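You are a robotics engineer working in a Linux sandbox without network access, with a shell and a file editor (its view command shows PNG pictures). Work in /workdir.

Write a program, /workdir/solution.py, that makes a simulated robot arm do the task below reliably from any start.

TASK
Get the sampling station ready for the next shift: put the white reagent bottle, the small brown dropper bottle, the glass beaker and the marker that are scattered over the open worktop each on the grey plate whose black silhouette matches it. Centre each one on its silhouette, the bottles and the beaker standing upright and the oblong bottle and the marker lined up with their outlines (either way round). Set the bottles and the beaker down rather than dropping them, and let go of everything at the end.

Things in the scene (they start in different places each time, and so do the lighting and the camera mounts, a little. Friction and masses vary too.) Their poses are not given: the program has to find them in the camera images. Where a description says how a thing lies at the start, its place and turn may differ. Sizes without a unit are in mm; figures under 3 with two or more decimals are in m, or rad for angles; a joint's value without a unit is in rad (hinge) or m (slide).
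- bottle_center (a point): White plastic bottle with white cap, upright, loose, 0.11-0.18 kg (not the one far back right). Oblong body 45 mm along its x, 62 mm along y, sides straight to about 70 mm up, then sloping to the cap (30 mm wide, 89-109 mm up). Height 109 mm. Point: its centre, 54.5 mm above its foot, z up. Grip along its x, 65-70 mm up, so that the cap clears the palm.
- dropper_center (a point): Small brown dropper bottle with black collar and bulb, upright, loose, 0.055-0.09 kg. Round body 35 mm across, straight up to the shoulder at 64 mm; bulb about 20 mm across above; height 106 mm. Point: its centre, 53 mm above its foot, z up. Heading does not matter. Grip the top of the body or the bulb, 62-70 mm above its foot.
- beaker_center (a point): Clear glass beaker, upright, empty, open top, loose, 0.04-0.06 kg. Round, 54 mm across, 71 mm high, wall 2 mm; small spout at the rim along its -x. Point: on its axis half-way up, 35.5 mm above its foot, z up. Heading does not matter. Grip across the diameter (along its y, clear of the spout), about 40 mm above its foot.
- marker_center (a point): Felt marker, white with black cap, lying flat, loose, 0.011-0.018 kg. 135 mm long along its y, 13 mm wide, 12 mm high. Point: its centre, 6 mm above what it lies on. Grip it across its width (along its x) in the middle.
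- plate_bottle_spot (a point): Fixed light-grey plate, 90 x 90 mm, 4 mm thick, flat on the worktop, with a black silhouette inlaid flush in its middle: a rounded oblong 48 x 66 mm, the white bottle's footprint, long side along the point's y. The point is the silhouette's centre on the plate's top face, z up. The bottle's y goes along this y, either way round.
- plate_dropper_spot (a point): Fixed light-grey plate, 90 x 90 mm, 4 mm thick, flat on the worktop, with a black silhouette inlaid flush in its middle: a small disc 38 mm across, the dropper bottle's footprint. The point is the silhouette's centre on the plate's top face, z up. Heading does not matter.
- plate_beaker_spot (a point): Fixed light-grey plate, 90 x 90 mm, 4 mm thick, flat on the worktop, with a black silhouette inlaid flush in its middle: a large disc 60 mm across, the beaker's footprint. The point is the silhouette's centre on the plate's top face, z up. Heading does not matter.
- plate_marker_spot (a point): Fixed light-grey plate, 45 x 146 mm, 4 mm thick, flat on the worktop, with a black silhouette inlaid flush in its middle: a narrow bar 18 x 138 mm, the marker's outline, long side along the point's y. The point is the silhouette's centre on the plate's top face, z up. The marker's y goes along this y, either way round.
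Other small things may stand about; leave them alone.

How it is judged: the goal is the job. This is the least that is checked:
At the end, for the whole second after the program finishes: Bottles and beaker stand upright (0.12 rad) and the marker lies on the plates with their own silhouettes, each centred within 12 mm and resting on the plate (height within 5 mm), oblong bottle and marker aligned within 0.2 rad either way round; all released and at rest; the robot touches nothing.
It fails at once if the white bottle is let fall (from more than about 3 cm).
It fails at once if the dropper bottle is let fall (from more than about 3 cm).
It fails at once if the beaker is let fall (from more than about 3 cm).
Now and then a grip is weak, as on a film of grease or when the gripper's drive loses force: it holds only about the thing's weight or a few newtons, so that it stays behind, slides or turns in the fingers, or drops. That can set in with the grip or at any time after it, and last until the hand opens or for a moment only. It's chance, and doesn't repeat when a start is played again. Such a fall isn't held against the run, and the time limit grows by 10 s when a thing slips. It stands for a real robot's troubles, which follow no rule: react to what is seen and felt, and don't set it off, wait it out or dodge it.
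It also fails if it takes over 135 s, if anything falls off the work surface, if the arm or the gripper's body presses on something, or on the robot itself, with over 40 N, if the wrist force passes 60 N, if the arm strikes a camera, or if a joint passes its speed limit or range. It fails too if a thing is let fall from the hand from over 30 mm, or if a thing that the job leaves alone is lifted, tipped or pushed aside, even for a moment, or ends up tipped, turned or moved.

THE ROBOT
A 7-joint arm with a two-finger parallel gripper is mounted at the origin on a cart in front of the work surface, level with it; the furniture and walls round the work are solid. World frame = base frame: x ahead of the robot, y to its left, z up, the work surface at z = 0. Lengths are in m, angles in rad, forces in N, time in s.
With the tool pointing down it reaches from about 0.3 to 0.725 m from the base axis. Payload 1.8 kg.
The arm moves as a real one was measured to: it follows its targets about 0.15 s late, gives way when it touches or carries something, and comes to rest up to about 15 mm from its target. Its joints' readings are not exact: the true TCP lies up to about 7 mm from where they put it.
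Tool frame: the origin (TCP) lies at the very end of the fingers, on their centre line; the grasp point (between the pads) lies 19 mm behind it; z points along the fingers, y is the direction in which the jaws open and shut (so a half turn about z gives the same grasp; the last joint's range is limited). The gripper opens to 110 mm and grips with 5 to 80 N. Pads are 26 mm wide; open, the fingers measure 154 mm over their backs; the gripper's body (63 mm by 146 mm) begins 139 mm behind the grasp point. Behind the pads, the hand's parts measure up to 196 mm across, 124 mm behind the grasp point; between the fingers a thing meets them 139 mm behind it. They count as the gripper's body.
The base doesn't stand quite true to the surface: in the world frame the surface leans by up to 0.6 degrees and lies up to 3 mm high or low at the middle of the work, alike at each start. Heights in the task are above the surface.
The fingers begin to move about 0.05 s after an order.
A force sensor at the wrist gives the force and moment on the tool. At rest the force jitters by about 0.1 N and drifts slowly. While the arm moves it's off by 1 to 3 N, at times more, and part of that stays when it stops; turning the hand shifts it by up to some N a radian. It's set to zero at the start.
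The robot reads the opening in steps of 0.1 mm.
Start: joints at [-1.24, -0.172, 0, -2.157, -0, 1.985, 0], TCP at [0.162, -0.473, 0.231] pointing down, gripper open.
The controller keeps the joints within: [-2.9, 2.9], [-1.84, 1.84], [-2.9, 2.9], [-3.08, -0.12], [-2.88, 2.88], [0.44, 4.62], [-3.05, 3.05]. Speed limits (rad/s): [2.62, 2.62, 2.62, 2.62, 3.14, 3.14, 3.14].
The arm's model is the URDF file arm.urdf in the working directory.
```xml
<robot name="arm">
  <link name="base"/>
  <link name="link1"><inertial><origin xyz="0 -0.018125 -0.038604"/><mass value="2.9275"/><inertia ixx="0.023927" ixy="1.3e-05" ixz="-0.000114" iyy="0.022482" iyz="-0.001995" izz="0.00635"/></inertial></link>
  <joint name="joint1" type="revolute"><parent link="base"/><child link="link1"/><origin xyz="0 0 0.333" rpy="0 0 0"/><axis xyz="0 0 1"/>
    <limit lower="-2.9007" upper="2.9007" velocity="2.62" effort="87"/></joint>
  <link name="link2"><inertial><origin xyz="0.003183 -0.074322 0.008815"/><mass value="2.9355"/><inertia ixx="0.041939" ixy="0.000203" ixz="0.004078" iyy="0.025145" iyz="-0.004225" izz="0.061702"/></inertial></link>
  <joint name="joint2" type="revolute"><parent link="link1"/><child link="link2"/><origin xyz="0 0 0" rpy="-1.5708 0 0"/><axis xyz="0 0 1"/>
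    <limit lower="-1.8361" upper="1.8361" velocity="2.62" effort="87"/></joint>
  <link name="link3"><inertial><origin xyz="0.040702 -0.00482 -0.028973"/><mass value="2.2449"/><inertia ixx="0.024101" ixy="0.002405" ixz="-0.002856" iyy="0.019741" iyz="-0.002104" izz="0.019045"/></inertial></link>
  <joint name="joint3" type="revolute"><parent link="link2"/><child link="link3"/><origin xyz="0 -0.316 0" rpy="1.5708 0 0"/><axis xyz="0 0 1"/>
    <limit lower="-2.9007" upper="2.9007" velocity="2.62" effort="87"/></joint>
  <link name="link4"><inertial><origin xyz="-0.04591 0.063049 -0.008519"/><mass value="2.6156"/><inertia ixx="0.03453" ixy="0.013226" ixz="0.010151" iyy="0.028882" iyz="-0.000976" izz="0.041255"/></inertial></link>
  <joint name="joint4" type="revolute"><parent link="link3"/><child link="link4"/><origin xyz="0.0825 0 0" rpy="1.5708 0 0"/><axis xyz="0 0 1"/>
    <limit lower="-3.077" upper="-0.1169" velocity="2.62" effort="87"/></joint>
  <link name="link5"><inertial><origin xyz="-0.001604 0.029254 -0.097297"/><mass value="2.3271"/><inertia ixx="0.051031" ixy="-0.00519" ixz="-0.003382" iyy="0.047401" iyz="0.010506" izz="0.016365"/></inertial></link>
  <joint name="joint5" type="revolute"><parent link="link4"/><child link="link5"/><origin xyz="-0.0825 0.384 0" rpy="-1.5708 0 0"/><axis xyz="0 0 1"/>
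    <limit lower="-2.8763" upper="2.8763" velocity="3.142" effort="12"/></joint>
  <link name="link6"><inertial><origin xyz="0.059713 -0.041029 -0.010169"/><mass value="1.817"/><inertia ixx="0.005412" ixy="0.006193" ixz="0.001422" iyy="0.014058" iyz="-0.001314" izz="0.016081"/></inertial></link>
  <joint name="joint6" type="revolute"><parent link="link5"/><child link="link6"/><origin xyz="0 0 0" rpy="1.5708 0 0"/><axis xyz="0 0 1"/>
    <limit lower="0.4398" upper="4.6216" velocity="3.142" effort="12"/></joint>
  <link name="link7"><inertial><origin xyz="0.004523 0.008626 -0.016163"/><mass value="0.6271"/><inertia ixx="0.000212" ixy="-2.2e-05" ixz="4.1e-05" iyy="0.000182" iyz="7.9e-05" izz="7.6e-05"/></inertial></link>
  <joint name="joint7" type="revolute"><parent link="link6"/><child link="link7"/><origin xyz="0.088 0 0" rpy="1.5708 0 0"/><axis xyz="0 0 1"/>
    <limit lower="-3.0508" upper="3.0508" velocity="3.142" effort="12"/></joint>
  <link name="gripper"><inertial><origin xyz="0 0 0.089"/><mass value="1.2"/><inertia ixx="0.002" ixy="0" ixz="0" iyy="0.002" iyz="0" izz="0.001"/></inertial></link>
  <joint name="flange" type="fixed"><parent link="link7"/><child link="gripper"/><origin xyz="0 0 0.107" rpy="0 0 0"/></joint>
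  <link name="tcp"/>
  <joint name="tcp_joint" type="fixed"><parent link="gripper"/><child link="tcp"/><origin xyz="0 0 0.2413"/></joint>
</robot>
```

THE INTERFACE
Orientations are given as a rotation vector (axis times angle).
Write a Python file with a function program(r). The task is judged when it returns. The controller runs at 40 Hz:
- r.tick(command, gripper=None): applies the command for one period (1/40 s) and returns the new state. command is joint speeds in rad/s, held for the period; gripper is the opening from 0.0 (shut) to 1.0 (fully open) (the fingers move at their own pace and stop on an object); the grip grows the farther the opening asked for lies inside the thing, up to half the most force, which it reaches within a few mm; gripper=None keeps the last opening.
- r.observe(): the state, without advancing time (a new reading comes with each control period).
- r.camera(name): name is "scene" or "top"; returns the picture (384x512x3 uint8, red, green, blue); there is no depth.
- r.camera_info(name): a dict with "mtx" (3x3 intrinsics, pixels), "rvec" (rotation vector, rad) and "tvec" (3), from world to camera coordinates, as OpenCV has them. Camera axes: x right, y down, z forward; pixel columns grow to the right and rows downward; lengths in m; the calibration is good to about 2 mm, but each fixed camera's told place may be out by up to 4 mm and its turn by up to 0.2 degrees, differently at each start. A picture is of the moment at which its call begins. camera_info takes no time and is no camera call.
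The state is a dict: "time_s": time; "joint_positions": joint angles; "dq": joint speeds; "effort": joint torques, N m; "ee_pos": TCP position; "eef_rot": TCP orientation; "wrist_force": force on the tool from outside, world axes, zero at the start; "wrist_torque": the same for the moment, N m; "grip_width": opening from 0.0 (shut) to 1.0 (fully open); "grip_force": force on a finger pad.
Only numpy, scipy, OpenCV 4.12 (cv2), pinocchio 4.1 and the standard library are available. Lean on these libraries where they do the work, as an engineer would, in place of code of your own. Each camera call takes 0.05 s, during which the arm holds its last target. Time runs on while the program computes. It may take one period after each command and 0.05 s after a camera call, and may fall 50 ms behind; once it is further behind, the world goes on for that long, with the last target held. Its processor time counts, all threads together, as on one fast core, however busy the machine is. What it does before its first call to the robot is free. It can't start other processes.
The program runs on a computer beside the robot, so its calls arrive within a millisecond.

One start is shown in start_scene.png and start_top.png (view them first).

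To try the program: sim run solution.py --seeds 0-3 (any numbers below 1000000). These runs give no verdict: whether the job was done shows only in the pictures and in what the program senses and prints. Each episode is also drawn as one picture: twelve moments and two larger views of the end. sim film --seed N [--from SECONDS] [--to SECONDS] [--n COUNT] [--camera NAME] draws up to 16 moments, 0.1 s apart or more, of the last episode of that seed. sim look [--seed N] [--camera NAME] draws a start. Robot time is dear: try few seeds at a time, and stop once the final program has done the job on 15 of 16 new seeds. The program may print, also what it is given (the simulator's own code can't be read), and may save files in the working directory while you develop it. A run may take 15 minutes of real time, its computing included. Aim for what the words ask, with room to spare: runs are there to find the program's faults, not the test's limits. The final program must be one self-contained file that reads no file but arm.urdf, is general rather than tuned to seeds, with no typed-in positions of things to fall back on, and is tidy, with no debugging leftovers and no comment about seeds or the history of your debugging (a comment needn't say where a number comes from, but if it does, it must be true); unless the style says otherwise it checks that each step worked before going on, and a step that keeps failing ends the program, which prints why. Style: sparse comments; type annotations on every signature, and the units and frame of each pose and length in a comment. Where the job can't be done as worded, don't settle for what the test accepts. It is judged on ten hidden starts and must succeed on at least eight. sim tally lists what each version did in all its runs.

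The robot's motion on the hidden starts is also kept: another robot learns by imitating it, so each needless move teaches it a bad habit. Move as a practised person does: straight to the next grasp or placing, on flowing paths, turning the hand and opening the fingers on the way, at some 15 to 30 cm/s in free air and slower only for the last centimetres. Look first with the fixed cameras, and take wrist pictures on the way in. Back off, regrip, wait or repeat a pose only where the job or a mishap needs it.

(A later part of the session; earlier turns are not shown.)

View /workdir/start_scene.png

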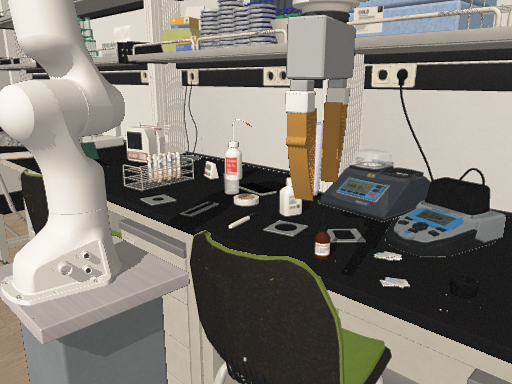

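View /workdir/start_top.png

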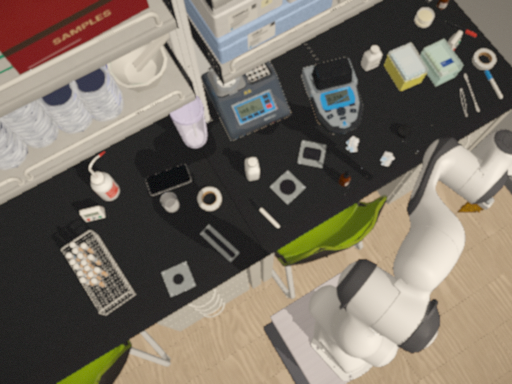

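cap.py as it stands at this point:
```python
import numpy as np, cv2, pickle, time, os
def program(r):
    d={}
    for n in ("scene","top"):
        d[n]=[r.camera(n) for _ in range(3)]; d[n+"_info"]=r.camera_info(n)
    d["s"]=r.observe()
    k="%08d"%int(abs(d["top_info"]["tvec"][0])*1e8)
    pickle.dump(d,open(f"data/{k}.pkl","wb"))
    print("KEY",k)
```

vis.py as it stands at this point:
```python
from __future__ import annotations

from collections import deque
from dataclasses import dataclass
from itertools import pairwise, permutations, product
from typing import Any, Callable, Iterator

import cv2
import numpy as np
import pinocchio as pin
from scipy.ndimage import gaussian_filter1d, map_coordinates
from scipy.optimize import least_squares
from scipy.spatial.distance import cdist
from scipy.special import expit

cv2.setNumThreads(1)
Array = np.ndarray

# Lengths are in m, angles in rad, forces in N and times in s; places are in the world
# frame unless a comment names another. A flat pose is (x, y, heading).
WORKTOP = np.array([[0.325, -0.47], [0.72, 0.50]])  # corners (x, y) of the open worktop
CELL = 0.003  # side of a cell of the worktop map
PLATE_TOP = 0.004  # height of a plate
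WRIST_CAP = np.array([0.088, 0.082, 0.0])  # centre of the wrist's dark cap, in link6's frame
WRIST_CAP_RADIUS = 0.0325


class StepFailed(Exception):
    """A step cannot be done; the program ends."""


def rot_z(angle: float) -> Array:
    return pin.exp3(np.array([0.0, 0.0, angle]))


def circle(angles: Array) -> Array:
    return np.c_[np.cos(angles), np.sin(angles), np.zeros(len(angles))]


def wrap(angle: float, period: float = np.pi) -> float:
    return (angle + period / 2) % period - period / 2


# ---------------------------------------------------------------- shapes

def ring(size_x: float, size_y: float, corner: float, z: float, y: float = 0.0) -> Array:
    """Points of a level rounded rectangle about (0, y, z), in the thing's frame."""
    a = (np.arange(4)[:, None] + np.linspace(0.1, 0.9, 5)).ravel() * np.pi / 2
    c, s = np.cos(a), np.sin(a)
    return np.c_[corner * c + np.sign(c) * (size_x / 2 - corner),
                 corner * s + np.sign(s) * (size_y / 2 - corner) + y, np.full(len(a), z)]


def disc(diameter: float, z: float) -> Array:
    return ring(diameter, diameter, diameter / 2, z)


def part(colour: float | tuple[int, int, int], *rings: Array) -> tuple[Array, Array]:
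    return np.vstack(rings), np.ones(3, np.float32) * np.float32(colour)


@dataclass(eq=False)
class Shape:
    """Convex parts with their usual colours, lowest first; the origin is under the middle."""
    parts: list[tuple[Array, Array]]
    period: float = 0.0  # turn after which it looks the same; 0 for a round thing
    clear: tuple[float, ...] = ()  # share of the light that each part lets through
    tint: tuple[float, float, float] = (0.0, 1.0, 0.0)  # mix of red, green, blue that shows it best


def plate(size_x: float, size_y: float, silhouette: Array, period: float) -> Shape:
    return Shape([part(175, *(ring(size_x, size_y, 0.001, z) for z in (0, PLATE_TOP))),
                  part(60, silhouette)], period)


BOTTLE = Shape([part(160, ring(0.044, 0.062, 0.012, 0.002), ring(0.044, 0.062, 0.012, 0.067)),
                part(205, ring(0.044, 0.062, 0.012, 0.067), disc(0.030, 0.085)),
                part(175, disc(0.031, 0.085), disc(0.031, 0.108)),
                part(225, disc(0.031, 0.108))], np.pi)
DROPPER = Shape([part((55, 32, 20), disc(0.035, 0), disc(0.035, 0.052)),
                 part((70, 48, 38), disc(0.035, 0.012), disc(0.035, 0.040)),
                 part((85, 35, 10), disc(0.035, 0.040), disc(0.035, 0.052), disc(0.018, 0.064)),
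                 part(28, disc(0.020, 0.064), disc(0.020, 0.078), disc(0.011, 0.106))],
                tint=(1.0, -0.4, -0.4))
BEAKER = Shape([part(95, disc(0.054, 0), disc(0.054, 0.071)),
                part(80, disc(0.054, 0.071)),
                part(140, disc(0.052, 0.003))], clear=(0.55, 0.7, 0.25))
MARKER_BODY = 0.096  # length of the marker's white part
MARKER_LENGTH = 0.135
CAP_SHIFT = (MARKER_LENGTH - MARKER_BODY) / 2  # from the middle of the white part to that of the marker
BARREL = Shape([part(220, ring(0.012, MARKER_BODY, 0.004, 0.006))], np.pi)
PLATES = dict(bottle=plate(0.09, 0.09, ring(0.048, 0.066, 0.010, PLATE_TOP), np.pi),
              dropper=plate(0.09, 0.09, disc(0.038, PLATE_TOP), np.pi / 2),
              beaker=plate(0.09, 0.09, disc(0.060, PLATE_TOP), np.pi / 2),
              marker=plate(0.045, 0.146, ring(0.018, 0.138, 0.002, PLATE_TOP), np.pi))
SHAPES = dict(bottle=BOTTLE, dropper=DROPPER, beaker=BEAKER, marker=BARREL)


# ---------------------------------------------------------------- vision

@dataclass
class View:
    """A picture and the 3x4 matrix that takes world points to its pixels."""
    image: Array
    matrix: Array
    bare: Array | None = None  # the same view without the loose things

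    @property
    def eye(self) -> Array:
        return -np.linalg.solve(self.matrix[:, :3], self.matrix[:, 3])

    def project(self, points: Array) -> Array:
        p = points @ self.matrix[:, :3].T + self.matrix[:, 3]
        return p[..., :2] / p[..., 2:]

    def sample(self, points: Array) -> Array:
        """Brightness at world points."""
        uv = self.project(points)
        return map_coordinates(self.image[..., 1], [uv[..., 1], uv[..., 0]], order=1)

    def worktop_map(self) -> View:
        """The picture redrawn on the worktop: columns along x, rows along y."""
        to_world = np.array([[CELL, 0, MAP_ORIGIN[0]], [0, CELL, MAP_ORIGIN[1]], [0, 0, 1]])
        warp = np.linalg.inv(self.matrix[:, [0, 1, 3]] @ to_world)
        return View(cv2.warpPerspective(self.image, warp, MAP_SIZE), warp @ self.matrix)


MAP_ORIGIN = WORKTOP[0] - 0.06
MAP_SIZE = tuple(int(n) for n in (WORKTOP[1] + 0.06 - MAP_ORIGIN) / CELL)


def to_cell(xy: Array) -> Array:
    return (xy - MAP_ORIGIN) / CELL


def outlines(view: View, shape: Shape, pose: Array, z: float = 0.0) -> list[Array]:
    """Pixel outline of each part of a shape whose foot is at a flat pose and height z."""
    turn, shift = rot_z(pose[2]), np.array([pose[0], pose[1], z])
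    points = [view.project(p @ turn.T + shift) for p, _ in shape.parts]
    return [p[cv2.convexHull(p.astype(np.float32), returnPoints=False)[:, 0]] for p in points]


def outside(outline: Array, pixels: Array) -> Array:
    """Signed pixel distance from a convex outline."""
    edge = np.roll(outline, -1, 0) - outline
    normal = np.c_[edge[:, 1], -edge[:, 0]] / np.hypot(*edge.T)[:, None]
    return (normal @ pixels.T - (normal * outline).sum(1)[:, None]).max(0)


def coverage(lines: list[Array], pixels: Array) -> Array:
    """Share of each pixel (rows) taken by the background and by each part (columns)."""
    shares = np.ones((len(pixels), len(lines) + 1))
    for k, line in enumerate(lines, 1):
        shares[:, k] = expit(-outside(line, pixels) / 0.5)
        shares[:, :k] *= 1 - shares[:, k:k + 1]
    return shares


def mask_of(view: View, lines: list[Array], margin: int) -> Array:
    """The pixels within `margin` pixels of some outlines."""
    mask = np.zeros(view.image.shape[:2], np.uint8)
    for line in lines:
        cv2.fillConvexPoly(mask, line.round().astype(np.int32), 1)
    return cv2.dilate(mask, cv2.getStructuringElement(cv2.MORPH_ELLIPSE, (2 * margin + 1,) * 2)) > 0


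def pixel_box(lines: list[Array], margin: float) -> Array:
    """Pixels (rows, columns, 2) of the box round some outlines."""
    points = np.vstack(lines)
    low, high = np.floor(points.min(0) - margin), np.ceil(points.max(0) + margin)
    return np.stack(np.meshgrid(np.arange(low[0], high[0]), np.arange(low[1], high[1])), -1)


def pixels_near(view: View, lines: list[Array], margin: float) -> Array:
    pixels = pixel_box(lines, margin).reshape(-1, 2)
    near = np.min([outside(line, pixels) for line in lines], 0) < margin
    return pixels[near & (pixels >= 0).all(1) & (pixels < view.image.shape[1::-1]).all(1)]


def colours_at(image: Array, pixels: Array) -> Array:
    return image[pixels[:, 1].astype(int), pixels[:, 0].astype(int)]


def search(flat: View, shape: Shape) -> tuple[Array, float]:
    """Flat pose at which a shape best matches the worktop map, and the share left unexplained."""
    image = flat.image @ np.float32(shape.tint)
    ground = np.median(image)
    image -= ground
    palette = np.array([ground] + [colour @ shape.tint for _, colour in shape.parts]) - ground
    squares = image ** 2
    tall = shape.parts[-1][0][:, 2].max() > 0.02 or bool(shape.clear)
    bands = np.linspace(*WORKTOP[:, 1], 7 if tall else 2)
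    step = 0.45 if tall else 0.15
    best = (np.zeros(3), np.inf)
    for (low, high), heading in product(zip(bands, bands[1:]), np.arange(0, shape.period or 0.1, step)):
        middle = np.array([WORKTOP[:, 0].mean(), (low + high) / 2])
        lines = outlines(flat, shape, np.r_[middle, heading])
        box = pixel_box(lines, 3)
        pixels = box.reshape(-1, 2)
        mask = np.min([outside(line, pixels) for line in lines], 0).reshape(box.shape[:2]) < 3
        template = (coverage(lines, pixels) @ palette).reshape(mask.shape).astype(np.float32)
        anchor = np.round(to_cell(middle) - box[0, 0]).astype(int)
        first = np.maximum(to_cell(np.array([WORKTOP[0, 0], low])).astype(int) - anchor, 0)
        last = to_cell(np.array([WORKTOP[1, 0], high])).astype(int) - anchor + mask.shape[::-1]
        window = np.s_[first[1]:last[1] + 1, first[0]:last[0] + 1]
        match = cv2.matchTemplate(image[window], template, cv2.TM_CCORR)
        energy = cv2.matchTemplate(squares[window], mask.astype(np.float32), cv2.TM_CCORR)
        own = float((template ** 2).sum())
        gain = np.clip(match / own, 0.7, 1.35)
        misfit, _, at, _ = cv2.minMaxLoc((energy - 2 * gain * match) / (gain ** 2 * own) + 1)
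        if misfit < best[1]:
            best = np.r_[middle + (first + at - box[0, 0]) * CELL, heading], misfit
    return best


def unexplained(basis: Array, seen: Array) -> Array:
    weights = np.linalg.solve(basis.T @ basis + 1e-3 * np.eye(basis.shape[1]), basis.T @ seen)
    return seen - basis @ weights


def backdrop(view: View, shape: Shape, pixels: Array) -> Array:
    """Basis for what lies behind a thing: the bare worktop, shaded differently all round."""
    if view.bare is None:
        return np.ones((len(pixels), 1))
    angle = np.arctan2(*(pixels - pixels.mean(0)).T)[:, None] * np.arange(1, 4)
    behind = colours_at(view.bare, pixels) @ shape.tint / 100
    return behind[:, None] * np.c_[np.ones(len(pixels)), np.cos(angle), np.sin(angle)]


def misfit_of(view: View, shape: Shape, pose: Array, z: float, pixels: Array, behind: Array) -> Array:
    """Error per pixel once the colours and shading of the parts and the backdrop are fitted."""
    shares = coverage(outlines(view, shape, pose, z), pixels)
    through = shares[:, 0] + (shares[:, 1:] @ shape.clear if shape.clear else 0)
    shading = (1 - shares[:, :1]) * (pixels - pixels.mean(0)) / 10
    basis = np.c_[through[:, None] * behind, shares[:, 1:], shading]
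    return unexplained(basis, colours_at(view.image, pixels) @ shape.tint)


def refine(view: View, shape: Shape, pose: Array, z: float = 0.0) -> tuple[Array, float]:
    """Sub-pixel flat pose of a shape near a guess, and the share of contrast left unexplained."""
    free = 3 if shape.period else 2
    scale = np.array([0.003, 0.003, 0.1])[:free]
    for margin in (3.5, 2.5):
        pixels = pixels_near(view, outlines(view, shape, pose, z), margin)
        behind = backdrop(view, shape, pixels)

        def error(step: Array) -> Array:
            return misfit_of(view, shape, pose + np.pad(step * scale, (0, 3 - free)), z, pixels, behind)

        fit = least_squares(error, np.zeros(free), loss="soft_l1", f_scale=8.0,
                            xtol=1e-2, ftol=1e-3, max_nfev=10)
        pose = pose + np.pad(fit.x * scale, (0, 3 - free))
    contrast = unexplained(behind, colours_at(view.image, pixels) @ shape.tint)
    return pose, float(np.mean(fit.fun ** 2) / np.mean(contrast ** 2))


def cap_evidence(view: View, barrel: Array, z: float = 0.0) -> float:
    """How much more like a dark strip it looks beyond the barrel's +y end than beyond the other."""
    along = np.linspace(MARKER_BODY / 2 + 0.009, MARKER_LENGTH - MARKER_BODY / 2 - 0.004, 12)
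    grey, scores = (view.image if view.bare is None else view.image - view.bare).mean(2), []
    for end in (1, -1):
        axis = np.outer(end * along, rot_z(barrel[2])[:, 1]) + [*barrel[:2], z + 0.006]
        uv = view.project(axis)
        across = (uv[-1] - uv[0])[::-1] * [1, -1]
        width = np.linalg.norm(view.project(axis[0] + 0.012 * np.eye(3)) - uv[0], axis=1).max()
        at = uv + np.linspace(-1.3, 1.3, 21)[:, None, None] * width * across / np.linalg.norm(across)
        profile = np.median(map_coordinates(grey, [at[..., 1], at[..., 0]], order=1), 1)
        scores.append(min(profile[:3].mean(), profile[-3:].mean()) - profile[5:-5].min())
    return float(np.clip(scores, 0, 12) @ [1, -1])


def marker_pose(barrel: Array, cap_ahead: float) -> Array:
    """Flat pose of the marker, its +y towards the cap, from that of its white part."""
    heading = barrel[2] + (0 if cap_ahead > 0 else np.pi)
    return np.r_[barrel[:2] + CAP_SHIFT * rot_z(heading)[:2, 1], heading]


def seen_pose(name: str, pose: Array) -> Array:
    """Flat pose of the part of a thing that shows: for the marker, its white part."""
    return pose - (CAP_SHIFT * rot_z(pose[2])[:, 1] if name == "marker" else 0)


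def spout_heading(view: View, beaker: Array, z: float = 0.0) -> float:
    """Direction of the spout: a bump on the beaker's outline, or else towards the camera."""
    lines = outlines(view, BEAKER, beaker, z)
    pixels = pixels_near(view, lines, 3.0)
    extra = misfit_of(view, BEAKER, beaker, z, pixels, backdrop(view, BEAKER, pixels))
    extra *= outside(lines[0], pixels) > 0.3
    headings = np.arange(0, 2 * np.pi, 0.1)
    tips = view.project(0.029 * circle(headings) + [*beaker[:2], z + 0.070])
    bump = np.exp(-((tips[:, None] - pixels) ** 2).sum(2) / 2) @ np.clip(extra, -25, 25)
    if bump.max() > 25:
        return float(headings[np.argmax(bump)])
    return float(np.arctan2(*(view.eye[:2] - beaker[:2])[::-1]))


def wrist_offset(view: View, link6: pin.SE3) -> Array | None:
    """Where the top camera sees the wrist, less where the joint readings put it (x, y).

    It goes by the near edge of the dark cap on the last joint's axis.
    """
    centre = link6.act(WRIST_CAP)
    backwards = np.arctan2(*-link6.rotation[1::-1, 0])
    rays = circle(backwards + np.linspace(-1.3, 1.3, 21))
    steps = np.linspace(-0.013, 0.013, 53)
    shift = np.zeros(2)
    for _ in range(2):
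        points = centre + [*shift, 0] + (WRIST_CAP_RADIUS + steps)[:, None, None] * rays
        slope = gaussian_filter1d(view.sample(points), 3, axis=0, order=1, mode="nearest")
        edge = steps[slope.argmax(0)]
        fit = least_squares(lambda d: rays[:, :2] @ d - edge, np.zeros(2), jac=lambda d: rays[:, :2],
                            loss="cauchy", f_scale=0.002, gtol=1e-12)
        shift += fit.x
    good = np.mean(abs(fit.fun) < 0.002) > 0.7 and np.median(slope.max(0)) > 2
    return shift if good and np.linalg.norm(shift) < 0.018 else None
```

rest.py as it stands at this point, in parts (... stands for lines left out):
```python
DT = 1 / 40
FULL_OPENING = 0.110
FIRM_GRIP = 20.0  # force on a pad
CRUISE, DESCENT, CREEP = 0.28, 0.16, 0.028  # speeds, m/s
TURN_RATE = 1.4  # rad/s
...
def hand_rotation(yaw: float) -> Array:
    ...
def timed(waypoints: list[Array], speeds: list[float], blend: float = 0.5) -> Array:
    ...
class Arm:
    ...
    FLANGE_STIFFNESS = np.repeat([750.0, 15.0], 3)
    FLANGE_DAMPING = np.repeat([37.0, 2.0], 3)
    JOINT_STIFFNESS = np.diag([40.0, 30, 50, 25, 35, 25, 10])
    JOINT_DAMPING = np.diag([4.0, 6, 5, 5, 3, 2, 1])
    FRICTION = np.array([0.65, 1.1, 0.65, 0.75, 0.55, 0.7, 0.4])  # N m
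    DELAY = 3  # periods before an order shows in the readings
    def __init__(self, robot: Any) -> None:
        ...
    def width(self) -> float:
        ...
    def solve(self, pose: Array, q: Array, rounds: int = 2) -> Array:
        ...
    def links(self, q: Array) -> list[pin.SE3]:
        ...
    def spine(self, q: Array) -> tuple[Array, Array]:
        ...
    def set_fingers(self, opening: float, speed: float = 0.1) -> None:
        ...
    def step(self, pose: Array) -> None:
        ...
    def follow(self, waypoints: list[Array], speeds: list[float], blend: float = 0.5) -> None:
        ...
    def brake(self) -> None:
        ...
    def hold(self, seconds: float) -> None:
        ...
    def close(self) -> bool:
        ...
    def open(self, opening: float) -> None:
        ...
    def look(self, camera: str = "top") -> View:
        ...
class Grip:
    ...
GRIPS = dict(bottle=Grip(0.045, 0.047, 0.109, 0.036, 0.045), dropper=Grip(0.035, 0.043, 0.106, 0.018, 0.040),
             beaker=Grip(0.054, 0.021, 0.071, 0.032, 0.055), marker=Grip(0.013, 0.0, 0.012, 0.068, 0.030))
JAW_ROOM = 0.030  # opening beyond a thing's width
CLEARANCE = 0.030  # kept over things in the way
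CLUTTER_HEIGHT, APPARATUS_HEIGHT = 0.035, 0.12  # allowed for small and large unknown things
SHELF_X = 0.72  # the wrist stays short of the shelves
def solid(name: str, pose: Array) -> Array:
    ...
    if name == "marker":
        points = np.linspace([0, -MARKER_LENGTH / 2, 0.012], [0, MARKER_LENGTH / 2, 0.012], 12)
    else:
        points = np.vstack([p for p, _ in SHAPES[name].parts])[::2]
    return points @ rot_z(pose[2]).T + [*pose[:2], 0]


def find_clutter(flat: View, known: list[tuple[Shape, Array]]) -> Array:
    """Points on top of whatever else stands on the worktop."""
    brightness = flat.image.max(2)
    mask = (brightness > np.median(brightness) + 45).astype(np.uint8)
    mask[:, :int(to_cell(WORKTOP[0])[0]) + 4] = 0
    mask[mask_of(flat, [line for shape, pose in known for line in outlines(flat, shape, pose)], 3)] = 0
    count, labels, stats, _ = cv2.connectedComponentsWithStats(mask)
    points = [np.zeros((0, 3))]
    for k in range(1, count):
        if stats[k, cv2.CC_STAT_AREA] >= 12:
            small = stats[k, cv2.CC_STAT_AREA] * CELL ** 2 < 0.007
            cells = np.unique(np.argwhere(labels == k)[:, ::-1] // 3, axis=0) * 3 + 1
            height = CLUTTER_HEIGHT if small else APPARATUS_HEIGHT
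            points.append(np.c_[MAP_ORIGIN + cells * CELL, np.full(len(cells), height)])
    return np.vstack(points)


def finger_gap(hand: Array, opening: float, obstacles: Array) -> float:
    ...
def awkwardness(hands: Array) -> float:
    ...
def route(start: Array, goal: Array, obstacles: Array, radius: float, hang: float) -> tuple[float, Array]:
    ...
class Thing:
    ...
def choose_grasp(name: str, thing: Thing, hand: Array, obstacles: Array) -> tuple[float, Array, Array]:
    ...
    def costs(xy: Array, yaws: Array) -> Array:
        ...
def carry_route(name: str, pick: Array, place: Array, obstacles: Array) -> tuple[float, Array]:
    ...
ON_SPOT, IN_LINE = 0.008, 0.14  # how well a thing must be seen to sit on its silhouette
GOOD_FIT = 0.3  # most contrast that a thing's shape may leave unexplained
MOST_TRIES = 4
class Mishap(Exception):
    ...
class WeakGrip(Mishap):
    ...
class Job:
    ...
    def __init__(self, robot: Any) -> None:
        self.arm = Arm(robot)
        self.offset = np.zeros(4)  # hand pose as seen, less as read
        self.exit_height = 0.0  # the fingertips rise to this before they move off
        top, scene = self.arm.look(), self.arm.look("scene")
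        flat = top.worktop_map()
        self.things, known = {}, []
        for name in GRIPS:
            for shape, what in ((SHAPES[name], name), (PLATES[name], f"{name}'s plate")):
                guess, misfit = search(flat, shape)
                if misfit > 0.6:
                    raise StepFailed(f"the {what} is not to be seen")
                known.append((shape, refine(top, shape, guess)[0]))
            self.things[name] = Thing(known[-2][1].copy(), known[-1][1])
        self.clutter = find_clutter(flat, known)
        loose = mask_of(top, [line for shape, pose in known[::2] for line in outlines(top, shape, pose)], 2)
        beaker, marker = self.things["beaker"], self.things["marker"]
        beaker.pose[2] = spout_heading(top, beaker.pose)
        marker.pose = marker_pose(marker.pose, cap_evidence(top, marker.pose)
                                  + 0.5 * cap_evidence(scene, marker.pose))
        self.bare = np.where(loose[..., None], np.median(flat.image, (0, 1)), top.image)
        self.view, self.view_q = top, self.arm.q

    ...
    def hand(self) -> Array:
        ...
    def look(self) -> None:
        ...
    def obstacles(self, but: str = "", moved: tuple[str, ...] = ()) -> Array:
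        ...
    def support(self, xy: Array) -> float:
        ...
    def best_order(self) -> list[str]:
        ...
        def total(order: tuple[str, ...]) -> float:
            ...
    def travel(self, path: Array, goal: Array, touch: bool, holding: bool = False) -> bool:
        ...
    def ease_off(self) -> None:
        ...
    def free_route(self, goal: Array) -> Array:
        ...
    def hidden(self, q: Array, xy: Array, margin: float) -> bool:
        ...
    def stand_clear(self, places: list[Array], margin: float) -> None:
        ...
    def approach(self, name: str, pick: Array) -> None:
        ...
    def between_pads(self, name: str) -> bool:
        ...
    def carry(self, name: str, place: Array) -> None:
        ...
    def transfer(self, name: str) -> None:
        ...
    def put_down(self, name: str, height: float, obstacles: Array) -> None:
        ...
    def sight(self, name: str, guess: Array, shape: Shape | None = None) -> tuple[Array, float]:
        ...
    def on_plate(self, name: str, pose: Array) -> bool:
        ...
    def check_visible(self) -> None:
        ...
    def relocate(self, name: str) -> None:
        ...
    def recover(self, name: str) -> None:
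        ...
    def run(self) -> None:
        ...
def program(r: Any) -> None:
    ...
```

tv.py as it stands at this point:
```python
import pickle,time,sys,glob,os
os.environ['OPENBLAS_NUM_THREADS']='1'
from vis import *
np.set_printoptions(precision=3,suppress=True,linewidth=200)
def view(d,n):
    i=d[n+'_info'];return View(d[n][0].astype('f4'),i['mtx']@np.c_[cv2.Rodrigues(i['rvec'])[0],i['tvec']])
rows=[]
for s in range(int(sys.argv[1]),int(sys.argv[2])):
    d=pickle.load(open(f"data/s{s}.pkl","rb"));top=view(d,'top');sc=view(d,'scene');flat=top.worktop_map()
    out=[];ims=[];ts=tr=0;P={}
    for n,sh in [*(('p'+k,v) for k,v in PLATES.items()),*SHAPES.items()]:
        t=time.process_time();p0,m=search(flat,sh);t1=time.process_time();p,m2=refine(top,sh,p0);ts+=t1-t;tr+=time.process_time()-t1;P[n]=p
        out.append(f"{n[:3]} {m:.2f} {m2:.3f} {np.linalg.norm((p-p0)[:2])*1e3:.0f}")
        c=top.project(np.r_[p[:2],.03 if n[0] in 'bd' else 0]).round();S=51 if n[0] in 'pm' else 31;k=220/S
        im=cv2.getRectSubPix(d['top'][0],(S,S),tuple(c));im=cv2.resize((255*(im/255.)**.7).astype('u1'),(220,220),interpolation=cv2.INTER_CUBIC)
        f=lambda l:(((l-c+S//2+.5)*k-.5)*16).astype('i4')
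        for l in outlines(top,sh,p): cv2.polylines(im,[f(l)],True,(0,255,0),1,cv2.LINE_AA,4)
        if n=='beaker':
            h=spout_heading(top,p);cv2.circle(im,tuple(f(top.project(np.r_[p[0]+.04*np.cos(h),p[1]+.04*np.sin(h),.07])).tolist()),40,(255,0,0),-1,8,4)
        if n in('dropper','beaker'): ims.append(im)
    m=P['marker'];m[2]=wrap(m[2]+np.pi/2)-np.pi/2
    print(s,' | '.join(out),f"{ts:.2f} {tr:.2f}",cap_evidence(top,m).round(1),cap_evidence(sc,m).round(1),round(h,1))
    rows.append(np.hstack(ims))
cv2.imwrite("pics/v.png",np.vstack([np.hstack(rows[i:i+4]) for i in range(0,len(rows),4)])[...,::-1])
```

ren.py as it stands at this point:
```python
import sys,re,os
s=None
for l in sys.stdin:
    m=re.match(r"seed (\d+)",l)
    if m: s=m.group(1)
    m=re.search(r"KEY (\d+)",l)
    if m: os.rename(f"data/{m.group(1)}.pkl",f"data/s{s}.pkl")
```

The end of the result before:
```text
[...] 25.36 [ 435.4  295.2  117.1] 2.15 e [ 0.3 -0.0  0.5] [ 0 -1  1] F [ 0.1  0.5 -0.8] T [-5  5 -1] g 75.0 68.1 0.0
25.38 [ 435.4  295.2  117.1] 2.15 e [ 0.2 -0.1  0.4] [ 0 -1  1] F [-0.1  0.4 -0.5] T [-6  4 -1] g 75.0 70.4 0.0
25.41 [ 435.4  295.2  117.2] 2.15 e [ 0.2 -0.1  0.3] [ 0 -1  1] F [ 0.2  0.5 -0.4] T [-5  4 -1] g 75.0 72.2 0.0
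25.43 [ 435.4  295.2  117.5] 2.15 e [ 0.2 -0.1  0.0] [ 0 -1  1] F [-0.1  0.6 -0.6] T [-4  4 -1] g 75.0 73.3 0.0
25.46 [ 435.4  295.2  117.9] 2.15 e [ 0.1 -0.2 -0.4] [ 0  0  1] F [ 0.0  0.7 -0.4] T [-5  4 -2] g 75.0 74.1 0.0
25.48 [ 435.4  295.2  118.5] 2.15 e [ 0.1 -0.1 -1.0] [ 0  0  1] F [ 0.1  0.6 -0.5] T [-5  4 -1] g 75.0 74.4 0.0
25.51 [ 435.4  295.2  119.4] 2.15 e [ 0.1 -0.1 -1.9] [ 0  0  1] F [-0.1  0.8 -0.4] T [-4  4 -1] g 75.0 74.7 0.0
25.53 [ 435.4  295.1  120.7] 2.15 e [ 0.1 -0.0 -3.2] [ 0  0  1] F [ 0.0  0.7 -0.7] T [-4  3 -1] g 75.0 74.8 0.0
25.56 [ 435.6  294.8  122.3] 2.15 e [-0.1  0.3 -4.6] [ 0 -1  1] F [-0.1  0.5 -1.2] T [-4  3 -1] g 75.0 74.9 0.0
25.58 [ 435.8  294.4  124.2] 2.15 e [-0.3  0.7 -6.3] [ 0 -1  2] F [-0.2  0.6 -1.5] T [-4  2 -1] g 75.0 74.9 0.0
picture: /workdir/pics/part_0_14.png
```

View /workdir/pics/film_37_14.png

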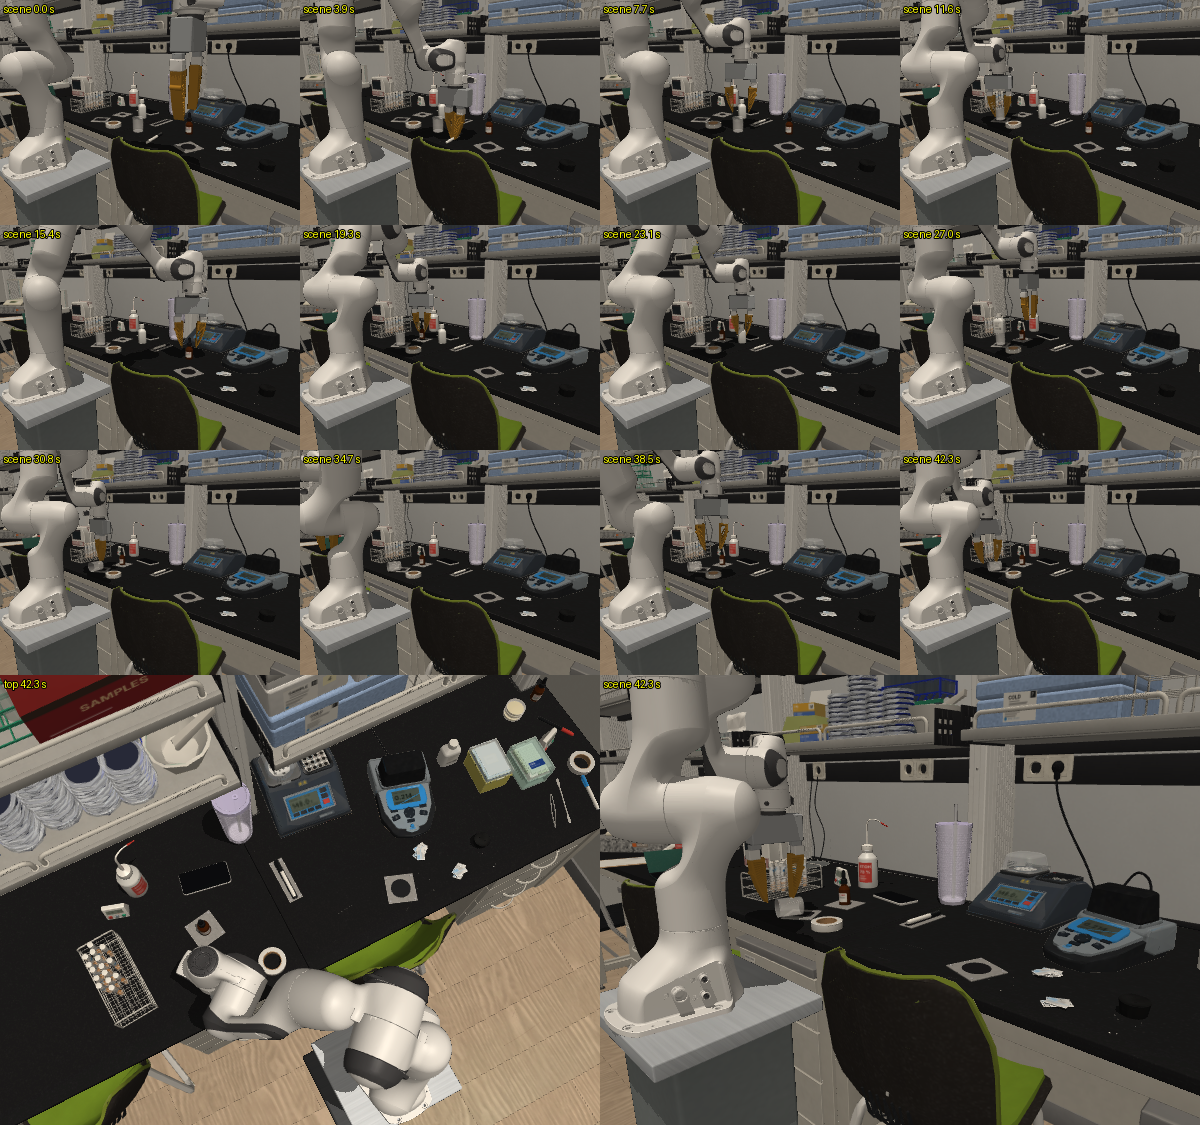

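```bash
cd /workdir; sim run cap.py --seeds 16-55 | python ren.py; python - <<'E'
s=open('vis.py').read()
s=s.replace("gain = np.clip(match / own, 0.7, 1.35)","gain = np.clip(match / own, 0.6, 1.35)")
s=s.replace('''def cap_evidence''','''def is_solid(view: View, shape: Shape, pose: Array, ground: float) -> bool:
    """Whether a plate is light right out to its four corners, which a roll of tape is not."""
    half = shape.parts[0][0][:, :2].max(0) - 0.007
    corners = np.c_[half * list(product((-1, 1), repeat=2)), np.full(4, PLATE_TOP)]
    return np.sum(view.sample(corners @ rot_z(pose[2]).T + [*pose[:2], 0]) > ground + 15) >= 3


def find_all(view: View) -> dict[Shape, Array]:
    """Flat poses of the things and the plates: the best match first, and no place taken twice."""
    flat = view.worktop_map()
    ground = np.median(flat.image, (0, 1))
    names = {SHAPES[n]: n for n in SHAPES} | {PLATES[n]: f"{n}'s plate" for n in PLATES}
    guesses = {shape: search(flat, shape) for shape in names}
    poses = {}
    while guesses:
        shape = min(guesses, key=lambda s: guesses[s][1])
        guess, misfit = guesses[shape]
        if misfit > 0.6:
            raise StepFailed(f"the {names[shape]} is not to be seen")
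        pose = refine(view, shape, guess)[0]
        if shape not in PLATES.values() or is_solid(view, shape, pose, ground[1]):
            poses[shape] = pose
            del guesses[shape]
        flat.image[mask_of(flat, outlines(flat, shape, guess), 1)] = ground
        for other in guesses:
            if other is shape or np.linalg.norm(guesses[other][0][:2] - guess[:2]) < 0.06:
                guesses[other] = search(flat, other)
    return poses


def cap_evidence''')
open('vis.py','w').write(s)
s=open('rest.py').read()
a=s.index("        self.things, known = {}, []");b=s.index("        beaker, marker = ")
s=s[:a]+'''        poses = find_all(top)
        self.things = {name: Thing(poses[SHAPES[name]].copy(), poses[PLATES[name]]) for name in GRIPS}
        self.clutter = find_clutter(flat, poses)
        loose = mask_of(top, [line for shape in SHAPES.values() for line in outlines(top, shape, poses[shape])], 2)
'''+s[b:]
s=s.replace("known: list[tuple[Shape, Array]]","known: dict[Shape, Array]").replace("for shape, pose in known for","for shape, pose in known.items() for")
open('rest.py','w').write(s)
E
cat > tv.py <<'E'
import os;os.environ['OPENBLAS_NUM_THREADS']='1'
import pickle,time,sys
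from vis import *
from multiprocessing import Pool
def view(d,n):
    i=d[n+'_info'];return View(d[n][0].astype('f4'),i['mtx']@np.c_[cv2.Rodrigues(i['rvec'])[0],i['tvec']])
def one(s):
    d=pickle.load(open(f"data/s{s}.pkl","rb"));top=view(d,'top');sc=view(d,'scene');t=time.process_time();P=find_all(top);t=time.process_time()-t
    ims=[];o=[]
    for n,sh in [*(('p'+k,v) for k,v in PLATES.items()),*SHAPES.items()]:
        p=P[sh];o.append("%.2f"%refine(top,sh,p)[1]);c=top.project(np.r_[p[:2],.03 if n[0] in 'bd' else 0]).round();S=51 if n[0] in 'pm' else 31;k=110/S
        im=cv2.getRectSubPix(d['top'][0],(S,S),tuple(c));im=cv2.resize((255*(im/255.)**.7).astype('u1'),(110,110),interpolation=cv2.INTER_CUBIC)
        for l in outlines(top,sh,p)[:1 if n[0]!='p' else 2]: cv2.polylines(im,[(((l-c+S//2+.5)*k-.5)*16).astype('i4')],True,(0,255,0),1,cv2.LINE_AA,4)
        ims.append(im)
    cv2.putText(ims[0],str(s),(0,14),0,.5,(255,255,0));m=P[BARREL];m[2]=wrap(m[2]+np.pi/2)-np.pi/2
    return f"{s} {' '.join(o)} t {t:.2f} cap {cap_evidence(top,m):.1f} {cap_evidence(sc,m):.1f} spout {spout_heading(top,P[BEAKER]):.1f}",np.hstack(ims)
if __name__=="__main__":
  R=Pool(4).map(one,range(int(sys.argv[1]),int(sys.argv[2])))
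  for r in R:print(r[0])
  for g in range(0,len(R),24): cv2.imwrite(f"pics/v{g//24}.png",np.vstack([np.hstack([R[i][1],R[i+1][1]]) for i in range(g,min(g+24,len(R)),2)])[...,::-1])
E
python tv.py 8 56
```

View /workdir/pics/v0.png

View /workdir/pics/v1.png

```text
8 0.03 0.03 0.03 0.04 0.01 0.06 0.04 0.07 t 0.52 cap 7.3 11.6 spout 0.9
9 0.02 0.03 0.03 0.04 0.03 0.06 0.04 0.06 t 0.47 cap 8.3 12.0 spout 1.0
10 0.03 0.02 0.03 0.03 0.02 0.04 0.03 0.05 t 0.57 cap 5.3 7.1 spout 4.3
11 0.03 0.03 0.03 0.05 0.02 0.07 0.08 0.07 t 0.49 cap 3.2 10.6 spout 4.0
12 0.03 0.03 0.03 0.03 0.02 0.05 0.04 0.06 t 0.49 cap 7.6 9.7 spout 1.7
13 0.03 0.03 0.02 0.04 0.02 0.04 0.04 0.06 t 0.54 cap 2.6 11.5 spout 1.9
14 0.03 0.03 0.10 0.04 0.03 0.07 0.06 0.12 t 0.56 cap 8.5 6.1 spout 4.2
15 0.03 0.02 0.02 0.03 0.01 0.05 0.05 0.06 t 0.48 cap 6.4 -1.3 spout 3.9
16 0.03 0.03 0.03 0.04 0.03 0.06 0.29 0.08 t 0.49 cap 6.5 11.6 spout 4.9
17 0.02 0.02 0.02 0.04 0.02 0.05 0.06 0.07 t 0.52 cap 6.2 8.6 spout 2.1
18 0.02 0.02 0.02 0.04 0.01 0.04 0.05 0.05 t 0.51 cap 4.9 11.9 spout 5.5
19 0.02 0.02 0.02 0.04 0.01 0.03 0.07 0.05 t 0.51 cap 6.3 11.9 spout 4.7
20 0.08 0.03 0.09 0.03 0.05 0.08 0.04 0.05 t 0.47 cap -1.2 5.1 spout 1.0
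21 0.03 0.03 0.03 0.03 0.03 0.09 0.06 0.05 t 0.49 cap 5.1 10.4 spout 3.9
22 0.03 0.03 0.03 0.03 0.02 0.05 0.05 0.07 t 0.48 cap 6.2 12.0 spout 4.9
23 0.04 0.05 0.04 0.04 0.02 0.04 0.03 0.07 t 0.50 cap 1.7 12.0 spout 4.9
24 0.03 0.03 0.03 0.04 0.02 0.07 0.07 0.07 t 0.50 cap 6.4 11.9 spout 3.8
25 0.02 0.02 0.02 0.04 0.02 0.06 0.06 0.07 t 0.54 cap 3.3 9.8 spout 2.0
26 0.03 0.03 0.02 0.04 0.01 0.04 0.04 0.05 t 0.50 cap 3.7 12.0 spout 2.6
27 0.03 0.02 0.03 0.03 0.02 0.05 0.06 0.06 t 0.46 cap 9.4 11.2 spout 4.3
28 0.03 0.03 0.02 0.03 0.03 0.06 0.04 0.05 t 0.57 cap 8.0 9.5 spout 1.2
29 0.03 0.03 0.02 0.04 0.01 0.06 0.04 0.07 t 0.52 cap 7.0 10.6 spout 1.3
30 0.02 0.03 0.02 0.04 0.03 0.06 0.07 0.05 t 0.55 cap 2.1 10.8 spout 4.5
31 0.04 0.03 0.02 0.04 0.02 0.09 0.06 0.06 t 0.61 cap 8.6 11.7 spout 1.2
32 0.03 0.03 0.03 0.04 0.01 0.04 0.06 0.07 t 0.47 cap 8.5 0.0 spout 4.3
33 0.03 0.03 0.03 0.03 0.02 0.05 0.04 0.06 t 0.53 cap 4.9 7.4 spout 4.6
34 0.02 0.02 0.02 0.02 0.01 0.06 0.07 0.06 t 0.56 cap 5.2 12.0 spout 4.3
35 0.02 0.02 0.02 0.04 0.02 0.07 0.05 0.05 t 0.57 cap 4.3 11.2 spout 2.0
36 0.02 0.02 0.02 0.03 0.02 0.06 0.04 0.06 t 0.58 cap 3.2 12.0 spout 5.1
37 0.03 0.03 0.03 0.04 0.01 0.05 0.04 0.06 t 0.57 cap 5.4 9.0 spout 4.3
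38 0.03 0.03 0.02 0.03 0.02 0.06 0.07 0.06 t 0.58 cap 3.9 7.4 spout 3.7
39 0.03 0.07 0.03 0.04 0.02 0.04 0.03 0.06 t 0.54 cap 4.3 10.9 spout 1.3
40 0.02 0.02 0.02 0.04 0.01 0.06 0.05 0.06 t 0.50 cap 1.7 -0.1 spout 2.6
41 0.02 0.03 0.02 0.03 0.02 0.04 0.04 0.04 t 0.63 cap 2.3 12.0 spout 1.9
42 0.03 0.02 0.02 0.04 0.02 0.06 0.05 0.05 t 0.60 cap 5.5 11.9 spout 3.9
43 0.02 0.03 0.02 0.04 0.01 0.04 0.05 0.06 t 0.56 cap 7.8 11.5 spout 4.8
44 0.03 0.03 0.02 0.15 0.02 0.06 0.04 0.06 t 0.49 cap 4.0 -0.9 spout 4.0
45 0.02 0.03 0.03 0.05 0.03 0.07 0.05 0.06 t 0.59 cap 2.2 -0.4 spout 1.9
46 0.03 0.03 0.03 0.04 0.02 0.06 0.09 0.06 t 0.55 cap 6.6 11.1 spout 3.6
47 0.03 0.04 0.02 0.04 0.02 0.05 0.03 0.06 t 0.57 cap 5.2 11.9 spout 2.0
48 0.03 0.03 0.03 0.03 0.03 0.07 0.06 0.06 t 0.58 cap 1.7 8.7 spout 4.4
49 0.02 0.09 0.02 0.03 0.01 0.04 0.04 0.06 t 0.54 cap 6.2 10.8 spout 2.9
50 0.03 0.03 0.03 0.03 0.02 0.06 0.04 0.05 t 0.57 cap 3.5 10.1 spout 0.6
51 0.03 0.03 0.03 0.03 0.01 0.05 0.06 0.06 t 0.58 cap 5.7 12.0 spout 1.9
52 0.03 0.03 0.04 0.05 0.02 0.04 0.03 0.08 t 0.50 cap -0.2 8.5 spout 0.8
53 0.02 0.03 0.03 0.03 0.02 0.05 0.04 0.06 t 0.55 cap 4.9 10.8 spout 2.1
54 0.03 0.03 0.02 0.03 0.02 0.05 0.07 0.06 t 0.54 cap 6.9 10.5 spout 4.2
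55 0.03 0.03 0.03 0.03 0.03 0.06 0.07 0.06 t 0.56 cap 7.8 11.3 spout 4.9
```

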